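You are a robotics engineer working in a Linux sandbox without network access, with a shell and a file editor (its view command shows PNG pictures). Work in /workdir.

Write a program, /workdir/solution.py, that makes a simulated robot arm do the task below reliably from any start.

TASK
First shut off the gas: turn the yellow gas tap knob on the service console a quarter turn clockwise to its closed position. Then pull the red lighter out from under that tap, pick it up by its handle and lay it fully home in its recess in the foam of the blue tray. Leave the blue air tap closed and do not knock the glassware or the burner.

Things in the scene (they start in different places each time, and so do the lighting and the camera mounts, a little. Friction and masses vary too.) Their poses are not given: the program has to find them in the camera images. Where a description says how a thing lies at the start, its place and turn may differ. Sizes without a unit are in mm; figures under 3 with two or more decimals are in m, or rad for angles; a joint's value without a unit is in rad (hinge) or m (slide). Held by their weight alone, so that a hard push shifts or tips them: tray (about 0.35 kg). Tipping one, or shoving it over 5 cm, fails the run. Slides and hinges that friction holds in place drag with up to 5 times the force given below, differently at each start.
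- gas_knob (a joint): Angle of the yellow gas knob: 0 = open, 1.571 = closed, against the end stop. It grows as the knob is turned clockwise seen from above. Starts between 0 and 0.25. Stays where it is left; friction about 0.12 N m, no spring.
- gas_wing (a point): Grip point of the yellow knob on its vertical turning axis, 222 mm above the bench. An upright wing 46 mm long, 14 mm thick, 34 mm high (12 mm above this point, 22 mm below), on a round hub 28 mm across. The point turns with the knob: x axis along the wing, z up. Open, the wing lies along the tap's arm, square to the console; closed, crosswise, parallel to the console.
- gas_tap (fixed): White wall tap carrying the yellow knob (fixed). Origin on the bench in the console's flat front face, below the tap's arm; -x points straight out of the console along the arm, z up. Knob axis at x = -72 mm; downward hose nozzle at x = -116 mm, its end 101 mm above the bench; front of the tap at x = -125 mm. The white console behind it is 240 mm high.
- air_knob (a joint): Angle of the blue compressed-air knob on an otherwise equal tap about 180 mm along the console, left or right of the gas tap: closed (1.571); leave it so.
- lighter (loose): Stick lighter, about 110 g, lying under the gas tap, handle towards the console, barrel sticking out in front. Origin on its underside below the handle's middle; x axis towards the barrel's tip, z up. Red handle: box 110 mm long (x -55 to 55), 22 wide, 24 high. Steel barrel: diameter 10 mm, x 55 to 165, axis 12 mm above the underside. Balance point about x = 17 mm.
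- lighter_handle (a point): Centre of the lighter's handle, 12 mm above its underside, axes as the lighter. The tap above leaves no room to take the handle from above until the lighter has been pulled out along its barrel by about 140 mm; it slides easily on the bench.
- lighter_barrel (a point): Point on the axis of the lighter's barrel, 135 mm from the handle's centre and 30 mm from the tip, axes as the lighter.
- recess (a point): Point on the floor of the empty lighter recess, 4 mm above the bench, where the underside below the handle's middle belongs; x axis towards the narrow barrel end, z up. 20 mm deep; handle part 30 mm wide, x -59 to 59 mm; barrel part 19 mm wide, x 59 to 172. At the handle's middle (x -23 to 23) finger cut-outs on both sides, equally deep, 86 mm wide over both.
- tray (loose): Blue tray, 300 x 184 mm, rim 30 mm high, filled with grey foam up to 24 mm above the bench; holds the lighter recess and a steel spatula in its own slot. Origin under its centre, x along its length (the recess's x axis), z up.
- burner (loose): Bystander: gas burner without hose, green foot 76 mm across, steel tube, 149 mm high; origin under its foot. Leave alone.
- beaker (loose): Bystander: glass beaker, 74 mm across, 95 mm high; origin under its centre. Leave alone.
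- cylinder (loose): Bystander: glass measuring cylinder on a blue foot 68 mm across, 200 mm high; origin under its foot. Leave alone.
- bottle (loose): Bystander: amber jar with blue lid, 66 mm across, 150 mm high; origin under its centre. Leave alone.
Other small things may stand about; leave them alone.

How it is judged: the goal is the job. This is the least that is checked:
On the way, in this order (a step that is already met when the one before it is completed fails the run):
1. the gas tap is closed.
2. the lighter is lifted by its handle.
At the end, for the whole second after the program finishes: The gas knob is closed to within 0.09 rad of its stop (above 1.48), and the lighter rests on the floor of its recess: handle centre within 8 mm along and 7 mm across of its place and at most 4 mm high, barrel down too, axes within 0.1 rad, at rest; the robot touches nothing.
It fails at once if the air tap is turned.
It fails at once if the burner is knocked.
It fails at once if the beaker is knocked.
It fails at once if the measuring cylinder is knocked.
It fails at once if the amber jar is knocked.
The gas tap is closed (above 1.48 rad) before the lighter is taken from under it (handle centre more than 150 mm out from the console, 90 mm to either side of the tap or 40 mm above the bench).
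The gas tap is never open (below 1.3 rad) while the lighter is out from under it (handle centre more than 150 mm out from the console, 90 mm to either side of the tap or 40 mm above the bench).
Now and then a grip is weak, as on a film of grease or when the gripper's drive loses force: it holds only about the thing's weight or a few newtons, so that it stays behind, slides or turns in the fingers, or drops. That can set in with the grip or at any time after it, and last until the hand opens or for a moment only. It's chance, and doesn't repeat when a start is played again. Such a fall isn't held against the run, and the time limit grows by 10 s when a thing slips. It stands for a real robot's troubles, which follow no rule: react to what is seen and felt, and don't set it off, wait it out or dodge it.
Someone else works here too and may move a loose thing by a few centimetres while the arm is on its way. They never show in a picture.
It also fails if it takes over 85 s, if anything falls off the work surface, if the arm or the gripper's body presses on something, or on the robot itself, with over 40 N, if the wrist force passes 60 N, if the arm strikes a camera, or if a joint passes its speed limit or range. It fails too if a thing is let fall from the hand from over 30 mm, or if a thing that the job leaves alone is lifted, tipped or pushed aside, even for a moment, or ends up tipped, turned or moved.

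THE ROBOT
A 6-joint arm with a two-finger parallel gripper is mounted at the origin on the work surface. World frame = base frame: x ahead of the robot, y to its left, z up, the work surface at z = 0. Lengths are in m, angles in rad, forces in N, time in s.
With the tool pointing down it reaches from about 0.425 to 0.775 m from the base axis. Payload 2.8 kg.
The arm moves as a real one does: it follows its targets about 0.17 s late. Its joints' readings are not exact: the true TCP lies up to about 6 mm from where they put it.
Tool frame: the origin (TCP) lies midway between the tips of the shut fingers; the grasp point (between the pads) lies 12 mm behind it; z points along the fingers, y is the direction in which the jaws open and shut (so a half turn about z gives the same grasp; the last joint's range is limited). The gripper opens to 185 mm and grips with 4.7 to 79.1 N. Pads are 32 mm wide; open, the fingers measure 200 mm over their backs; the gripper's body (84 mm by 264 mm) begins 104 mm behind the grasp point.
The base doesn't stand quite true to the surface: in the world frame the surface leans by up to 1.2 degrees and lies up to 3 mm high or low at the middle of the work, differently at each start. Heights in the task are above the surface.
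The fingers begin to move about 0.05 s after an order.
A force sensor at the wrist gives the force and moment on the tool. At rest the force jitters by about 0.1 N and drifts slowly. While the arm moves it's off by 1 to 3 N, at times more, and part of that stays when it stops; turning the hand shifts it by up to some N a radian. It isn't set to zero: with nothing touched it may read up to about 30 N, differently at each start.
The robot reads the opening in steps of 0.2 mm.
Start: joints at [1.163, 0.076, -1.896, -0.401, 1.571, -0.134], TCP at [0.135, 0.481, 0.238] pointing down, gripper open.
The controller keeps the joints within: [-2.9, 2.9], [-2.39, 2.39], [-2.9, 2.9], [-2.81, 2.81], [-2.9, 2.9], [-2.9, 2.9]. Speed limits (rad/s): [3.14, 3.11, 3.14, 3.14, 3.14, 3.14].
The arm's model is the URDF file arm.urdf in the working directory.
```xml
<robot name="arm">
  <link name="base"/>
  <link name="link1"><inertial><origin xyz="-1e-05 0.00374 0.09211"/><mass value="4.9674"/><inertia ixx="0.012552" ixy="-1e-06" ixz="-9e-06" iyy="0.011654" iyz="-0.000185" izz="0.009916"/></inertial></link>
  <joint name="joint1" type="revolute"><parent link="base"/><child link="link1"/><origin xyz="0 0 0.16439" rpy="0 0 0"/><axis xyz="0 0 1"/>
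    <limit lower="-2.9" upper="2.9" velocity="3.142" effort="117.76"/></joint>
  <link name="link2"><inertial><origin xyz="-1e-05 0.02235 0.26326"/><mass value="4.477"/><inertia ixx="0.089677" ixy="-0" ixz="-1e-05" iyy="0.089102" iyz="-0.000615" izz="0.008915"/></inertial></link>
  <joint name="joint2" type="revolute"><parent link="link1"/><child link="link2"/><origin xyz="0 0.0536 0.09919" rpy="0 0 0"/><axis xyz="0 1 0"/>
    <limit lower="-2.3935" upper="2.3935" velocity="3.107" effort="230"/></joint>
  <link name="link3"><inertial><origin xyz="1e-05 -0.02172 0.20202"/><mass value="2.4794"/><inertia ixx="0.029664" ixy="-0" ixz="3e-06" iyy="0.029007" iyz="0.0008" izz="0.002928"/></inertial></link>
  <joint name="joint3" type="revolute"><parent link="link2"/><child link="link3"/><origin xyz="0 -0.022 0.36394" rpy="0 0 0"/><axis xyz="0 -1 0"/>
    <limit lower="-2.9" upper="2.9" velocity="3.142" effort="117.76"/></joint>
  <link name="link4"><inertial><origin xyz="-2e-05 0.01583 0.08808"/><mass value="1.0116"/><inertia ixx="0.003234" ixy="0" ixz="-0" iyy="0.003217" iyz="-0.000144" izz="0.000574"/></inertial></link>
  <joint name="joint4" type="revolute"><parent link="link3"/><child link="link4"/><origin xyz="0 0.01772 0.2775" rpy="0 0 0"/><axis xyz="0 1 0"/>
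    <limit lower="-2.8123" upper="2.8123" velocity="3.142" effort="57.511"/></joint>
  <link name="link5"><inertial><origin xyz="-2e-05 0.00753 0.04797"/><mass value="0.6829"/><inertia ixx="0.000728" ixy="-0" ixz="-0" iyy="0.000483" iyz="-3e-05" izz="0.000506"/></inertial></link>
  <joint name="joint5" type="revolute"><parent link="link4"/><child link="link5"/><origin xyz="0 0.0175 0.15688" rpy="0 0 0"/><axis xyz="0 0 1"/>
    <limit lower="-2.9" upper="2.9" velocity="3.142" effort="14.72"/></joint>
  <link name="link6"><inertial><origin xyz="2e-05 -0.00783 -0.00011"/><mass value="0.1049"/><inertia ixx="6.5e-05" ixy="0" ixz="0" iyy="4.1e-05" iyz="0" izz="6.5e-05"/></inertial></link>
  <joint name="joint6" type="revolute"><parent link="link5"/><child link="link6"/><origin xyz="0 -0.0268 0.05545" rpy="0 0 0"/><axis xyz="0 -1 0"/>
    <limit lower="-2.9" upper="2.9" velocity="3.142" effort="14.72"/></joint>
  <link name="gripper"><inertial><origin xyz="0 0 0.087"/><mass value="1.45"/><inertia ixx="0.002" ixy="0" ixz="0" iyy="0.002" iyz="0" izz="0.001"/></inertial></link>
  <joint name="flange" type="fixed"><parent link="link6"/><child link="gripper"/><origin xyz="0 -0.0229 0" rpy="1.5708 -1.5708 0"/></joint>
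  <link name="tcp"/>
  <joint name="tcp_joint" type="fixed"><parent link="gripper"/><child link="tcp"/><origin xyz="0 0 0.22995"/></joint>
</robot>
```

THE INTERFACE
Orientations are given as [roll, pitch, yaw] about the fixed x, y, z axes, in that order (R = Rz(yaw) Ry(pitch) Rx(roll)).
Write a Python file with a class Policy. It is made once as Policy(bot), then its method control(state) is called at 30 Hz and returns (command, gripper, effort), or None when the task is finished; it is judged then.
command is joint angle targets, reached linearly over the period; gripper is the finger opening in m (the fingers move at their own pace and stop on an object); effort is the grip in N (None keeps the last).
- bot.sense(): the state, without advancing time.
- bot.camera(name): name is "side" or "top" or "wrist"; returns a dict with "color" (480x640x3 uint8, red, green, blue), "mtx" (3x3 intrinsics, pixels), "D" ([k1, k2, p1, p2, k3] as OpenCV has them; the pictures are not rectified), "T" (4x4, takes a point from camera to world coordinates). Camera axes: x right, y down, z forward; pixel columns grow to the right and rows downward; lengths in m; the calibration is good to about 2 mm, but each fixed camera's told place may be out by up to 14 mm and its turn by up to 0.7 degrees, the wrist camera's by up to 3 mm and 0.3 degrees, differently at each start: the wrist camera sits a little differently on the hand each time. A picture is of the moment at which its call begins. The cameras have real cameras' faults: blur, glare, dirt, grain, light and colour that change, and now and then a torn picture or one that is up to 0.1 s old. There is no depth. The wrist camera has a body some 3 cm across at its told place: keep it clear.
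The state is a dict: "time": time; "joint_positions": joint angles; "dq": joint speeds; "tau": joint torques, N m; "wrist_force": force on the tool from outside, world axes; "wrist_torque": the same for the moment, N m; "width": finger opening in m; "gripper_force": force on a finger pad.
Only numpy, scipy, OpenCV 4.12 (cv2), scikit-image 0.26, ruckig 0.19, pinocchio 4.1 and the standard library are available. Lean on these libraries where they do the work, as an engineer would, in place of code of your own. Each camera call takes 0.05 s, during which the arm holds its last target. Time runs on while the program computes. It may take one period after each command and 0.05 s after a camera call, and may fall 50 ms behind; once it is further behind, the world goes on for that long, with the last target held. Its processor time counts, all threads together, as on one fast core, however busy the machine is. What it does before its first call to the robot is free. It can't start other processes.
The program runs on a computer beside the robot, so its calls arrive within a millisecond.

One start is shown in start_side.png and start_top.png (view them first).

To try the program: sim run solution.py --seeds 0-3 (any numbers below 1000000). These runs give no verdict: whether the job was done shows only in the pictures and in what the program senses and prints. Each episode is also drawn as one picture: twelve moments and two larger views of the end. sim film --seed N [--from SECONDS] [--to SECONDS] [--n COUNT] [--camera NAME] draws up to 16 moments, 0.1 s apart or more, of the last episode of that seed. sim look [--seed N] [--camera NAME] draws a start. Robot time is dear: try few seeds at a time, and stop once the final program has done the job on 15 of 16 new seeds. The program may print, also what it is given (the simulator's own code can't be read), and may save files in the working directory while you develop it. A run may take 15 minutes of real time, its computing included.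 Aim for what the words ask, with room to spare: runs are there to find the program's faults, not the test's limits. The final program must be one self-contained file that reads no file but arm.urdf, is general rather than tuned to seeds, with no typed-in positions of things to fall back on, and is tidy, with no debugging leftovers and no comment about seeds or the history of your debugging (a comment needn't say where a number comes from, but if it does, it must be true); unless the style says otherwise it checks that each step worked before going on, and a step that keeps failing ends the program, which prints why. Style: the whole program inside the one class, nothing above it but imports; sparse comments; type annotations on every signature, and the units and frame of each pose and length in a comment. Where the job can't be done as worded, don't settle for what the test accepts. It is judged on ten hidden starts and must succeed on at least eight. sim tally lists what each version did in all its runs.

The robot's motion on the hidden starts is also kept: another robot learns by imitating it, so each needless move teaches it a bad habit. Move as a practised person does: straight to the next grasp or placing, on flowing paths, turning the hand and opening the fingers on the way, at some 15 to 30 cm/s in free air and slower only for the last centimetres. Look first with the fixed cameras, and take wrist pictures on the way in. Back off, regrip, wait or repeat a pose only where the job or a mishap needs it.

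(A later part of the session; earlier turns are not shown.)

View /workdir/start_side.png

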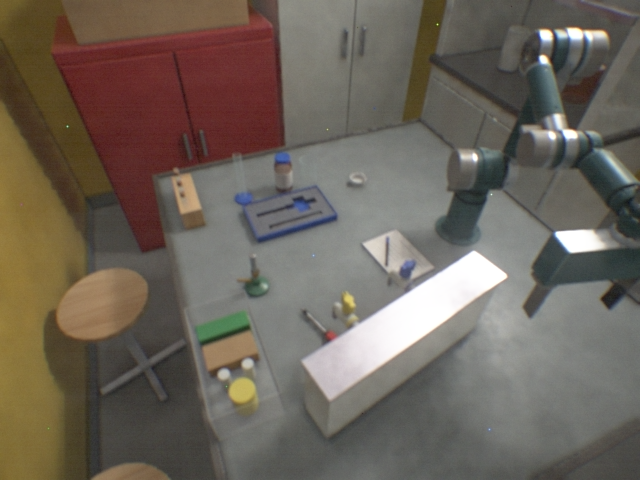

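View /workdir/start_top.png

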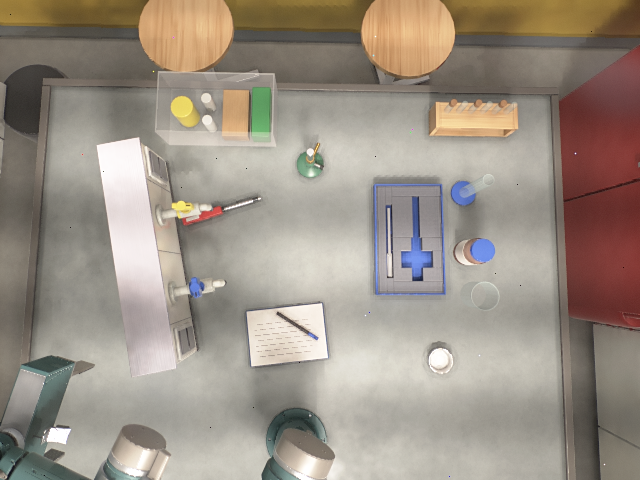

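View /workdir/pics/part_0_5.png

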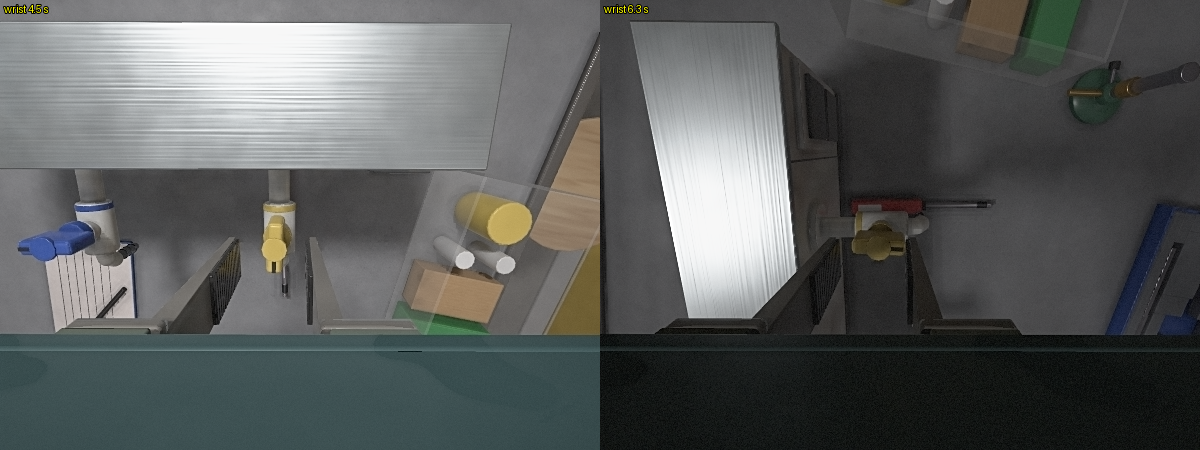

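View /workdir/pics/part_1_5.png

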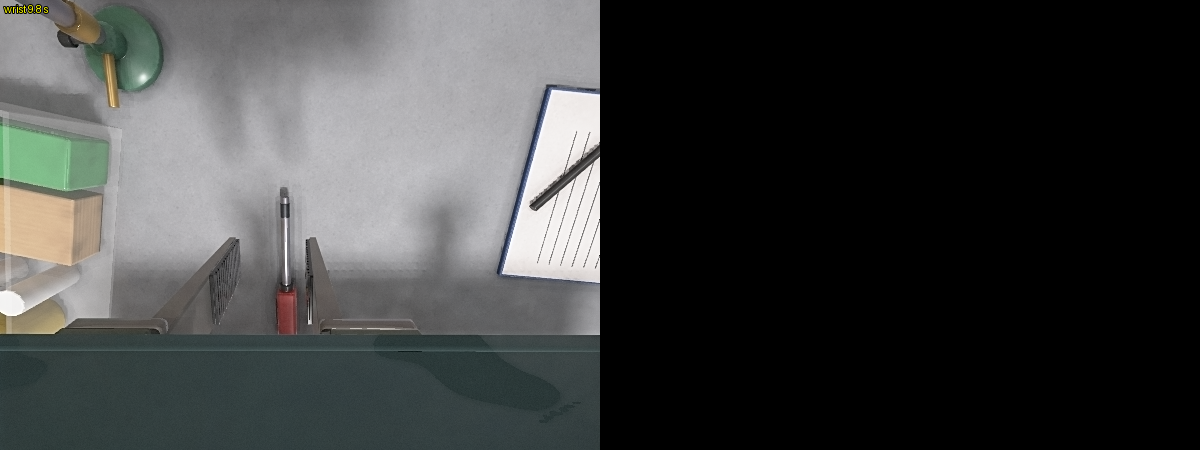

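```bash
cd /workdir; cat > dev/o2.py <<'E'
import pickle,numpy as np,cv2,pinocchio as pin
m=pin.buildModelFromUrdf('arm.urdf');d=m.createData();f=m.getFrameId('tcp')
def fk(q):pin.framesForwardKinematics(m,d,q);return d.oMf[f].homogeneous.copy()
def plane(c,T,O,U,V,nu,nv,res):
    im=cv2.undistort(c['color'],c['mtx'],np.array(c['D'],float))
    A=np.zeros((4,3));A[:3,0]=np.array(U)*res;A[:3,1]=np.array(V)*res;A[:3,2]=O;A[3,2]=1
    return cv2.warpPerspective(im,c['mtx']@(np.linalg.inv(c['T'])@T)[:3]@A,(nu,nv),flags=cv2.INTER_CUBIC|cv2.WARP_INVERSE_MAP)
rows=[]
for sg in(1,-1):
  acc=[]
  for i in range(12):
    s=pickle.load(open(f'data/s{i}.pkl','rb'));T=fk(s['st']['joint_positions'])
    acc.append(plane(s['wrist'],T,[-.03,sg*s['st']['width']/2,-.08],[1,0,0],[0,0,1],600,1000,.0001).astype(float))
  for im in (np.mean(acc,0),acc[0]):
    im=im.astype(np.uint8).copy()
    for x in(140,300,460):cv2.line(im,(x,0),(x,999),(255,0,0))
    cv2.line(im,(0,800),(599,800),(255,0,0));rows.append(cv2.resize(im,None,fx=.7,fy=.7))
cv2.imwrite('pics/a.png',np.hstack(rows)[:,:,::-1])
log,pics=pickle.load(open('data/e5.pkl','rb'));P={p['tag']:p for p in pics}
out=[]
for tag in('bar12','bar5'):
    c=P[tag];T=fk(c['st']['joint_positions']);T[2,3]=.013
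    im=plane(c,T,[-.15,-.03,0],[1,0,0],[0,1,0],1100,300,.0002);out.append(im)
c=P['knob26b'];T=fk(c['st']['joint_positions']);T[2,3]=.236
k1=np.clip(plane(c,T,[-.05,-.05,0],[1,0,0],[0,1,0],550,500,.0002)*2.,0,255).astype(np.uint8)
c=P['knob26'];T=fk(c['st']['joint_positions']);T[2,3]=.236
k2=plane(c,T,[-.05,-.05,0],[1,0,0],[0,1,0],550,500,.0002)
cv2.imwrite('pics/b.png',np.vstack(out+[np.hstack([k1,k2])])[:,:,::-1])
E
python dev/o2.py
```

View /workdir/pics/a.png

View /workdir/pics/b.png

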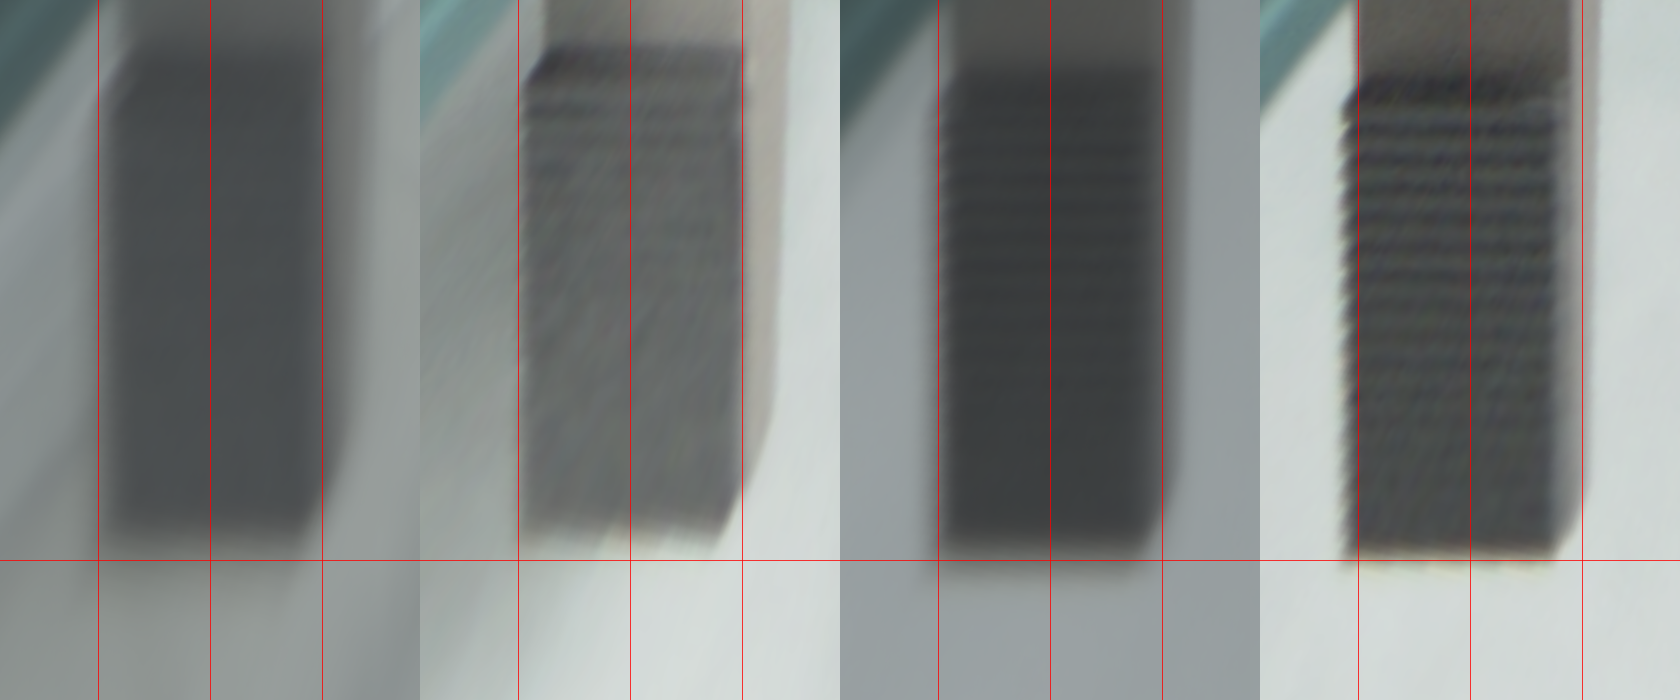

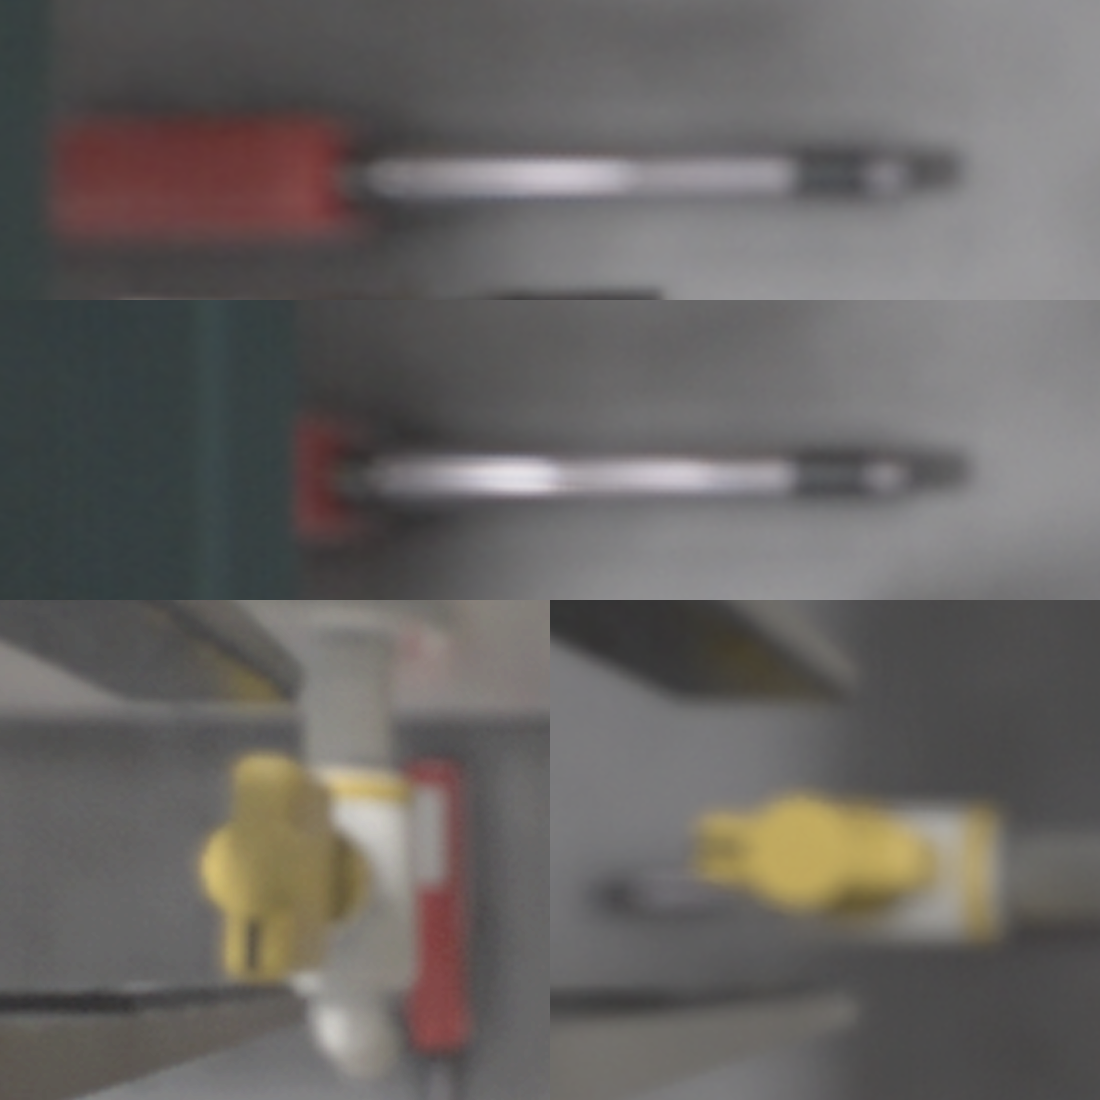

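```bash
cd /workdir; cat > solution.py <<'E'
from collections.abc import Callable, Generator
from dataclasses import dataclass
from typing import Any

import cv2
import numpy as np
import pinocchio as pin
from ruckig import InputParameter, Ruckig, Trajectory
from scipy.interpolate import CubicSpline
from scipy.optimize import least_squares
from scipy.spatial.transform import Rotation


class Policy:
    """Shuts the gas tap, pulls the lighter out and lays it in its recess.

    Lengths are in m, angles in rad, forces in N, times in s, in the world frame unless noted.
    A "pose" is [x, y, z, roll, pitch, yaw] of a thing's own frame.
    A "hand" is [x, y, z, yaw] of the TCP, fingers down; yaw is the side the wrist camera is on.
    """

    Steps = Generator[None, None, Any]

    PERIOD = 1 / 30
    LAG = 0.2
    RED, YELLOW, BLUE, GREEN, DARK = range(5)

    # Heights above the bench and distances out from the console's face, m.
    WING_HEIGHT, CONSOLE_HEIGHT, FLOOR_HEIGHT, RIM_HEIGHT = 0.222, 0.240, 0.004, 0.030
    KNOB_OUT, TAP_OUT = 0.072, 0.125
    # TCP in the lighter's frame when gripping barrel or handle, m.
    BARREL_X, HANDLE_X, GRIP_Z = 0.125, 0.001, 0.006
    # Tray centre and half size in the recess's frame, m.
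    TRAY_CENTRE, TRAY_HALF = np.array([0.0565, 0.020]), np.array([0.150, 0.092])
    # Clutter map: xy of its first cell and cell size, m; cells per side.
    MAP_ORIGIN, MAP_CELL, MAP_SIZE = np.array([0.0, -0.6]), 0.003, 400

    class Failure(Exception):
        """A step that keeps failing."""

    @dataclass
    class View:
        tones: np.ndarray  # 5 x 480 x 640 colour contrasts, undistorted
        clear: np.ndarray  # pixels that neither hand nor tap hides
        lens: np.ndarray  # 3x4, world point (m) to homogeneous pixel
        eye: np.ndarray  # camera position, world, m
        tool: np.ndarray  # 4x4, tool to world, m
        twist: np.ndarray  # TCP velocity, world axes, m/s and rad/s

    @dataclass
    class Shape:
        """How a thing looks, in its own frame, m."""
        edges: np.ndarray  # rows: x, y, z of foot, z of top, tangent (3), outward normal (3), tone
        probes: np.ndarray  # rows: x, y, z, tone, weight; the first lies on its main colour
        solids: list[np.ndarray]  # corners of convex parts that hide each other's edges

    @dataclass
    class Track:
        shape: "Policy.Shape"
        pose: np.ndarray  # world, m and rad
        cov: np.ndarray
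        agreed: int = 0  # pictures in a row that fit the pose
        rival: tuple[np.ndarray, np.ndarray] | None = None  # pose and cov of one that did not

    @dataclass
    class Stroke:
        start: float
        timing: Trajectory  # progress from 0 to 1
        shift: CubicSpline  # progress to change of hand, world, m and rad

    def __init__(self, bot: Any) -> None:
        self.bot = bot
        self.arm = pin.buildModelFromUrdf("arm.urdf")
        self.arm_data = self.arm.createData()
        self.tcp = self.arm.getFrameId("tcp")
        self.build_shapes()
        self.maps: dict[str, tuple[np.ndarray, np.ndarray]] = {}
        self.mount_error = np.zeros(3)  # wrist camera, tool frame, m
        self.top_error = np.zeros(3)  # top camera, world, m
        self.screens: list[np.ndarray] = []  # corners of fixed things that block the view, world, m
        self.strokes: list[Policy.Stroke] = []
        self.clock = self.owed = 0.0

        self.state = bot.sense()
        self.joints = np.array(self.state["joint_positions"])
        self.rest = self.hand_now()  # hand before the running strokes
        self.opening, self.effort = self.state["width"], 15.0
        self.steps = self.job()

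    def control(self, state: dict[str, Any]) -> tuple[np.ndarray, float, float] | None:
        self.state = state
        try:
            next(self.steps)
        except StopIteration:
            print("Done: the gas is off and the lighter is home.")
            return None
        except self.Failure as reason:
            print(f"Gave up: {reason}.")
            return None
        catch_up = min(self.owed, 0.025)
        self.owed -= catch_up
        self.clock += self.PERIOD + catch_up
        self.joints = self.solve_joints(self.hand_at(self.clock))
        return self.joints, self.opening, self.effort

    # ---- The job ----

    def job(self) -> Steps:
        yield from self.survey()
        yield from self.shut_gas()
        for _ in range(8):
            if self.state["time"] > 75:
                break
            if self.handle_is_free():
                if (yield from self.take_handle()) and (yield from self.stow()):
                    return
            else:
                yield from self.pull_out()
        raise self.Failure("the lighter is still not home after repeated tries")

    def survey(self) -> Steps:
        for _ in range(6):
            view = self.snap("top")
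            if self.find_taps(view) and self.find_tray(view) and self.find_lighter_at_tap(view):
                break
            yield
        else:
            raise self.Failure("the top camera does not show the taps, the tray and the lighter")
        self.burner = self.find_burner(view)
        self.map_clutter(view)
        self.calibrate_wrist(self.snap("wrist"))

    def shut_gas(self) -> Steps:
        first_seen = self.gas.pose.copy()
        self.opening = 0.055
        self.move(self.raised(self.CONSOLE_HEIGHT + 0.045))
        yield from self.until(0.3)
        self.move(self.wing_hand() + [0, 0, 0.07, 0])
        yield from self.until(0.9)
        for _ in range(4):
            if not (yield from self.home_in(self.watch_knobs, self.gas, self.wing_hand, 0.07, 0.035)):
                raise self.Failure("the wrist camera does not show the gas knob")
            yield from self.until(-0.1)
            closed = yield from self.turn_knob()
            self.opening = 0.05
            yield from self.pause(0.15)
            self.move(self.raised(self.gas.pose[2] + 0.04))
            if closed:
                break
            print("The gas knob did not follow the fingers; gripping it again.")
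            yield from self.until(0.0)
        else:
            raise self.Failure("the gas knob will not turn to its stop")
        self.top_error[:2] = (self.gas.pose - first_seen)[:2]
        self.clutter_shift = self.top_error[:2].copy()
        for track in (self.lighter, self.tray):
            track.pose[:2] += self.top_error[:2]
        self.lighter.pose[2] = self.gas.pose[2] - self.WING_HEIGHT
        self.lighter.cov[2, 2] = self.gas.cov[2, 2] + 0.002**2
        self.screens = self.tap_screens()
        yield from self.until(0.25)

    def turn_knob(self) -> Steps:
        """Grips the wing and turns it to the stop; tells whether it got there."""
        bias = self.state["wrist_force"].copy()
        self.opening, self.effort = 0.0, 12.0
        for _ in range(14):
            yield
            self.give_way(bias)
        if not 0.010 < self.state["width"] < 0.026:
            self.doubt(self.gas)
            return False
        self.effort = 30.0
        closed_yaw = self.near(self.facing + np.pi / 2, self.goal()[3] - np.pi / 2)
        self.move(np.append(self.goal()[:3], closed_yaw - 0.05), speed=0.24)
        wing = self.state["width"]
        while self.time_left() > -self.LAG:
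            yield
            self.give_way(bias)
            wing = min(wing, self.state["width"])
        # A wing that lags the pads pries them apart by their width (m) times the angle.
        behind = (self.state["width"] - min(wing, 0.0145)) / 0.032
        self.gas.pose[5] = self.hand_now()[3] + behind
        self.doubt(self.gas)
        return wing > 0.010 and self.gas.pose[5] - closed_yaw < 0.04

    def pull_out(self) -> Steps:
        """Slides the lighter by its barrel to where the handle can be taken from above."""
        self.opening = 0.05
        yield from self.travel(self.barrel_hand(), 0.07)
        if not (yield from self.home_in(self.watch_lighter, self.lighter, self.barrel_hand, 0.07, 0.05)):
            yield from self.search_lighter()
            return
        yield from self.land()
        self.opening, self.effort = 0.0, 15.0
        yield
        self.review_bench(self.snap("top"))
        start = self.goal()
        grip_x = self.local(self.lighter.pose, start[:3])[0]
        path = self.plan_pull(start, grip_x)
        yield from self.await_grip()
        if self.holds(0.010):
            self.follow(path, speed=0.2)
            while self.time_left() > -0.12 and self.holds(0.010):
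                yield
        held = self.holds(0.010)
        self.opening = 0.055
        if held:
            end = self.goal()
            self.lighter.pose[:2] = end[:2] - grip_x * self.heading(end[3])
            self.lighter.pose[5] = end[3]
            self.lighter.cov[2, 2] += 0.0015**2
            self.doubt(self.lighter)
            yield from self.pause(0.1)
        else:
            print("The barrel is not in the fingers; looking for the lighter.")
            self.halt()
            yield from self.search_lighter()

    def take_handle(self) -> Steps:
        """Grips the handle; tells whether it is in the fingers."""
        self.opening = 0.055
        yield from self.travel(self.handle_hand(), 0.04)
        if not (yield from self.home_in(self.watch_lighter, self.lighter, self.handle_hand, 0.04, 0.02)):
            yield from self.search_lighter()
            return False
        if not self.handle_is_free():
            print("The lighter stayed behind; pulling again.")
            return False
        yield from self.land()
        self.opening, self.effort = 0.0, 15.0
        yield
        self.review_bench(self.snap("top"))
        yield from self.await_grip()
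        if not self.holds(0.023):
            print("The handle is not in the fingers; looking for the lighter.")
            yield from self.search_lighter()
            return False
        self.grip = self.local(self.lighter.pose, self.goal()[:3])  # TCP in the lighter's frame, m
        self.droop = 0.0
        return True

    def stow(self) -> Steps:
        """Carries the lighter to the recess and lays it in; tells whether it is home."""
        pick = self.goal()
        lift = max(self.RIM_HEIGHT + 0.025 + self.GRIP_Z + self.tray.pose[2] - self.FLOOR_HEIGHT, pick[2] + 0.03)
        above = np.append(self.recess_hand()[:2], [lift, self.recess_hand()[3]])
        path = self.plan_carry(self.raised(lift), above)
        self.move(self.raised(lift))
        yield from self.until(0.3)
        self.follow(path)
        self.slipped = False
        while self.time_left() > 0.9 and self.carrying():
            yield from self.pause(0.2)
            self.watch_load((yield from self.look()))
        hover = lift - self.recess_hand()[2]
        seen = self.carrying() and (
            yield from self.home_in(self.watch_tray, self.tray, self.recess_hand, hover, 0.03, self.carrying))
        if not self.carrying():
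            yield from self.recover_load(path, pick[2])
            return False
        if not seen:
            raise self.Failure("the wrist camera does not show the recess")
        yield from self.land()
        self.opening = 0.045
        yield from self.pause(0.2)
        self.move(self.raised(self.goal()[2] + 0.08))
        yield from self.until(0.0)
        if (yield from self.is_home()):
            yield from self.until(-self.LAG)
            return True
        print("The lighter is not fully home; taking it again.")
        yield from self.search_lighter()
        return False

    def carrying(self) -> bool:
        return self.holds(0.023) and not self.slipped

    def recover_load(self, path: np.ndarray, bench_z: float) -> Steps:
        """Sets a slipping lighter down on free bench along the path of hands, then finds it."""
        self.halt()
        if self.holds(0.023):
            print("The lighter slipped in the fingers; setting it down to grip it again.")
            floor, body = self.room(path, self.grip[0])
            cost = np.linalg.norm(path[:, :2] - self.goal()[:2], axis=1) + (np.minimum(floor, body) < 0.012)
            cost[0] %= 1
            spot = path[np.argmin(cost)]
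            self.move(spot, speed=0.15)
            yield from self.until(0.1)
            self.effort = 6.0
            self.move(np.append(spot[:2], [bench_z + 0.004, spot[3]]), speed=0.08)
            yield from self.land()
        else:
            print("The lighter dropped; looking for it.")
        hand = self.hand_now()
        self.lighter.pose[[0, 1, 5]] = hand[[0, 1, 3]]
        yield from self.search_lighter()

    def search_lighter(self) -> Steps:
        """Lets go, rises for a wider view and finds the lighter whichever way it lies."""
        self.opening = 0.07
        yield from self.pause(0.15)
        self.move(self.raised(max(self.goal()[2], 0.14)))
        yield from self.until(-0.1)
        for camera in ("wrist", "wrist", "wrist", "top", "top"):
            view = yield from self.look(camera)
            found = [self.locate(view, self.lighter_shape, self.lighter.pose * [1, 1, 0, 0, 0, 1] + [0, 0, z, 0, 0, 0],
                                 0.3, np.pi, [0.03, 0.03, 0.015, 0.03, 0.12, 0.3]) for z in (0.01,)]
            if found[0] is not None:
                self.lighter = self.Track(self.lighter_shape, found[0][0], found[0][1])
                self.doubt(self.lighter)
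                return
        raise self.Failure("no camera shows the lighter")

    def is_home(self) -> Steps:
        for _ in range(3):
            view = yield from self.look()
            self.update(self.tray, view)
            found = self.locate(view, self.lighter_shape, self.tray.pose, 0.03, 0.2)
            if found is not None:
                offset = self.local(self.tray.pose, found[0][:3])
                if np.all(np.abs(offset) < [0.007, 0.006, 0.008]) and abs(found[0][5] - self.tray.pose[5]) < 0.08:
                    return True
        self.lighter.pose = self.tray.pose.copy()
        return False

    # ---- Where the hand goes ----

    def wing_hand(self) -> np.ndarray:
        return np.append(self.gas.pose[:3] - [0, 0, 0.009], self.gas.pose[5])

    def barrel_hand(self) -> np.ndarray:
        for x in self.BARREL_X + np.arange(0, 0.03, 0.005):
            hand = self.hand_on(self.lighter.pose, [x, 0, self.GRIP_Z])
            if self.console_room(hand) > 0.015:
                break
        return hand

    def handle_hand(self) -> np.ndarray:
        return self.hand_on(self.lighter.pose, [self.HANDLE_X, 0, self.GRIP_Z])

    def recess_hand(self) -> np.ndarray:
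        return self.hand_on(self.tray.pose, [self.grip[0], 0, self.grip[2] + 0.002])

    def hand_on(self, pose: np.ndarray, point: list[float]) -> np.ndarray:
        """The hand at a point (m, the thing's frame), turned as the thing."""
        position = self.placed(pose, np.array(point))
        return np.append(position, self.near(pose[5], np.arctan2(position[1], position[0])))

    def handle_is_free(self) -> bool:
        return bool(self.console_room(self.handle_hand()) > 0.008)

    # ---- Clearances and path planning ----

    def tap_points(self) -> np.ndarray:
        """xy (world, m) along both taps' arms, which are 20 mm in radius."""
        out = np.linspace(0.02, self.TAP_OUT - 0.02, 5)[:, None] - self.KNOB_OUT
        return np.vstack([knob.pose[:2] + out * self.heading(self.facing) for knob in (self.gas, self.air)])

    def tap_screens(self) -> list[np.ndarray]:
        frame = np.append(self.gas.pose[:3], [0, 0, self.facing])
        return [self.placed(frame, self.box((-0.07, 0.055), (-0.017, 0.017), (-0.075, -0.03))),
                self.placed(frame, self.box((0.035, 0.053), (-0.008, 0.008), (-0.121, -0.05))),
                self.placed(frame, self.box((-0.015, 0.015), (-0.023, 0.023), (-0.03, 0.013)))]

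    @staticmethod
    def box_distance(frames: np.ndarray, points: np.ndarray, half: Any) -> np.ndarray:
        """Signed distance (m) of world xy points from rectangles centred on [x, y, ..., yaw]."""
        d = points - frames[..., None, :2]
        c, s = np.cos(frames[..., -1:]), np.sin(frames[..., -1:])
        u = np.abs(c * d[..., 0] + s * d[..., 1]) - half[0]
        v = np.abs(c * d[..., 1] - s * d[..., 0]) - half[1]
        return np.hypot(np.maximum(u, 0), np.maximum(v, 0)) + np.minimum(np.maximum(u, v), 0)

    def console_room(self, hands: np.ndarray) -> np.ndarray:
        """Gap (m) between the lowered gripper with its camera and the console with its taps."""
        taps = self.tap_points()
        body = self.box_distance(hands, taps, (0.042, 0.132)).min(-1) - 0.02
        camera = hands[..., :2] + 0.082 * self.heading(hands[..., 3]) - 0.022 * self.heading(hands[..., 3] + np.pi / 2)
        lens = np.linalg.norm(camera[..., None, :] - taps, axis=-1).min(-1) - 0.04
        turn = hands[..., 3] - self.facing
        wall = self.out_from_console(hands[..., :2]) - 0.042 * np.abs(np.cos(turn)) - 0.132 * np.abs(np.sin(turn))
        return np.minimum(np.minimum(body, lens), wall)

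    def out_from_console(self, points: np.ndarray) -> np.ndarray:
        return (points - self.gas.pose[:2]) @ self.heading(self.facing) + self.KNOB_OUT

    def burner_room(self, points: np.ndarray) -> np.ndarray:
        """Gap (m) between world xy points and the burner, hose nozzle included."""
        return np.linalg.norm(points - self.burner - self.top_error[:2], axis=-1) - 0.06

    def lighter_points(self, hands: np.ndarray, grip_x: float) -> np.ndarray:
        """World xy (m) along the axis of a lighter gripped at grip_x (m, its frame)."""
        along = np.linspace(-0.05, 0.16, 8)[:, None] - grip_x
        return hands[..., None, :2] + along * self.heading(hands[..., None, 3])

    def room(self, hands: np.ndarray, grip_x: float) -> tuple[np.ndarray, np.ndarray]:
        """Gaps (m) around a lighter on the bench with open fingers, and around the gripper's body."""
        side = 0.028 * self.heading(hands[..., None, 3] + np.pi / 2) * np.array([[-1], [1]])
        points = np.concatenate([self.lighter_points(hands, grip_x), hands[..., None, :2] + side], axis=-2)
        cells = np.clip((points - self.top_error[:2] - self.MAP_ORIGIN) / self.MAP_CELL, 0, self.MAP_SIZE - 1)
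        clutter = self.clutter[cells[..., 1].astype(int), cells[..., 0].astype(int)]
        tray = np.append(self.placed(self.tray.pose, np.append(self.TRAY_CENTRE, 0))[:2], self.tray.pose[5])
        rim = self.box_distance(tray, points.reshape(-1, 2), self.TRAY_HALF).reshape(points.shape[:-1])
        floor = np.minimum(np.minimum(clutter + 0.008, rim), self.burner_room(points)).min(-1) - 0.011
        tube = self.box_distance(hands, self.burner[None] + self.top_error[:2], (0.042, 0.132))[..., 0] - 0.02
        return floor, np.minimum(tube, self.console_room(hands))

    def plan_pull(self, start: np.ndarray, grip_x: float) -> np.ndarray:
        """Hands along the straightest pull that clears everything and frees the handle."""
        ahead, aside, turn = (a.ravel() for a in np.meshgrid(
            np.arange(0.15, 0.24, 0.01), np.arange(-0.1, 0.11, 0.02), np.arange(-1.5, 1.6, 0.15)))
        handle = start[:2] - grip_x * self.heading(start[3])
        ahead = ahead - self.out_from_console(handle)
        ends = handle + ahead[:, None] * self.heading(self.facing) + aside[:, None] * self.heading(self.facing + np.pi / 2)
        yaws = start[3] + turn
        regrip = np.column_stack([ends, np.full(len(ends), start[2] + 0.001), yaws])
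        usable = self.console_room(regrip) > 0.018
        regrip, ahead, aside, turn = regrip[usable], ahead[usable], aside[usable], turn[usable]
        progress = np.linspace(0, 1, 7)[:, None]
        first = np.append(handle, start[2:])
        handles = first + progress * (regrip - first)[:, None]
        paths = handles.copy()
        paths[..., :2] += grip_x * self.heading(handles[..., 3])
        floor, body = self.room(paths[:, 1:], grip_x)
        gap = np.minimum(np.minimum(floor - 0.005, body + 0.005).min(1), self.room(regrip, 0.0)[0])
        cramped = np.maximum(0.42 - np.linalg.norm(regrip[:, :2], axis=1), 0)
        cost = (np.abs(ahead - 0.135) + np.abs(aside) + 0.12 * np.abs(turn) + 2 * cramped
                + 12 * np.maximum(0.02 - gap, 0))
        return paths[np.argmin(cost)]

    def plan_carry(self, start: np.ndarray, end: np.ndarray) -> np.ndarray:
        """Hands along the straightest carry on which barrel and gripper clear burner and taps."""
        u = np.linspace(0, 1, 17)
        middle = (start[:2] + end[:2]) / 2
        best = (np.inf, np.empty(0))
        for bow in (0.0, 0.02, -0.02, 0.04, -0.04, 0.07, -0.07):
            for delay in (1.0, 1.5, 2.0, 3.0):
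                path = start + u[:, None] * (end - start)
                path[:, :2] += bow * np.sin(np.pi * u)[:, None] * middle / np.linalg.norm(middle)
                late = u**delay if delay == 1 else np.sin(np.pi / 2 * u)**(2 * delay)
                path[:, 3] = start[3] + late * (end[3] - start[3])
                barrel = self.burner_room(self.lighter_points(path, 0.0)).min(-1)
                tube = self.box_distance(path, self.burner[None] + self.top_error[:2], (0.042, 0.132))[:, 0]
                gap = np.minimum(np.minimum(barrel, tube), self.console_room(path) + 0.008)
                cramped = np.maximum(0.41 - np.linalg.norm(path[:, :2], axis=1), 0).max()
                cost = abs(bow) + 0.02 * delay + 2 * cramped + 4 * np.maximum(0.025 - gap, 0).sum()
                if cost < best[0]:
                    best = (cost, path)
        return best[1]

    # ---- Motion ----

    def tool_frame(self, joints: np.ndarray) -> np.ndarray:
        """4x4, tool to world, m."""
        pin.framesForwardKinematics(self.arm, self.arm_data, joints)
        return self.arm_data.oMf[self.tcp].homogeneous.copy()

    def jacobian(self, joints: np.ndarray) -> np.ndarray:
        return pin.computeFrameJacobian(self.arm, self.arm_data, joints, self.tcp, pin.LOCAL_WORLD_ALIGNED)

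    def solve_joints(self, hand: np.ndarray) -> np.ndarray:
        wanted = pin.rpy.rpyToMatrix(np.pi, 0.0, hand[3])
        joints = self.joints.copy()
        for _ in range(3):
            tool = self.tool_frame(joints)
            error = np.append(hand[:3] - tool[:3, 3], pin.log3(wanted @ tool[:3, :3].T))
            joints += np.linalg.lstsq(self.jacobian(joints), error, rcond=1e-3)[0]
        step = joints - self.joints
        step *= min(1.0, 2.8 * self.PERIOD / max(np.abs(step).max(), 1e-9))
        return np.clip(self.joints + step, self.arm.lowerPositionLimit + 0.05, self.arm.upperPositionLimit - 0.05)

    def hand_now(self) -> np.ndarray:
        joints = self.state["joint_positions"]
        tool = self.tool_frame(joints)
        return np.append(tool[:3, 3], self.near(np.arctan2(tool[1, 0], tool[0, 0]), joints[0]))

    def hand_at(self, time: float) -> np.ndarray:
        """Strokes add up, so one that starts before the last has ended rounds the corner."""
        hand = self.rest.copy()
        for stroke in self.strokes:
            hand += stroke.shift(stroke.timing.at_time(min(time - stroke.start, stroke.timing.duration))[0][0])
        return hand

    def goal(self) -> np.ndarray:
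        return self.hand_at(np.inf)

    def raised(self, z: float) -> np.ndarray:
        hand = self.goal()
        hand[2] = z
        return hand

    def time_left(self) -> float:
        return max((s.start + s.timing.duration for s in self.strokes), default=-np.inf) - self.clock

    def move(self, hand: np.ndarray, speed: float = 0.27) -> None:
        self.follow(np.array([self.goal(), hand]), speed)

    def follow(self, path: np.ndarray, speed: float = 0.27) -> None:
        """Starts a stroke through evenly timed hands, at up to speed (m/s; a radian counts as 0.2 m)."""
        legs = np.diff(path, axis=0)
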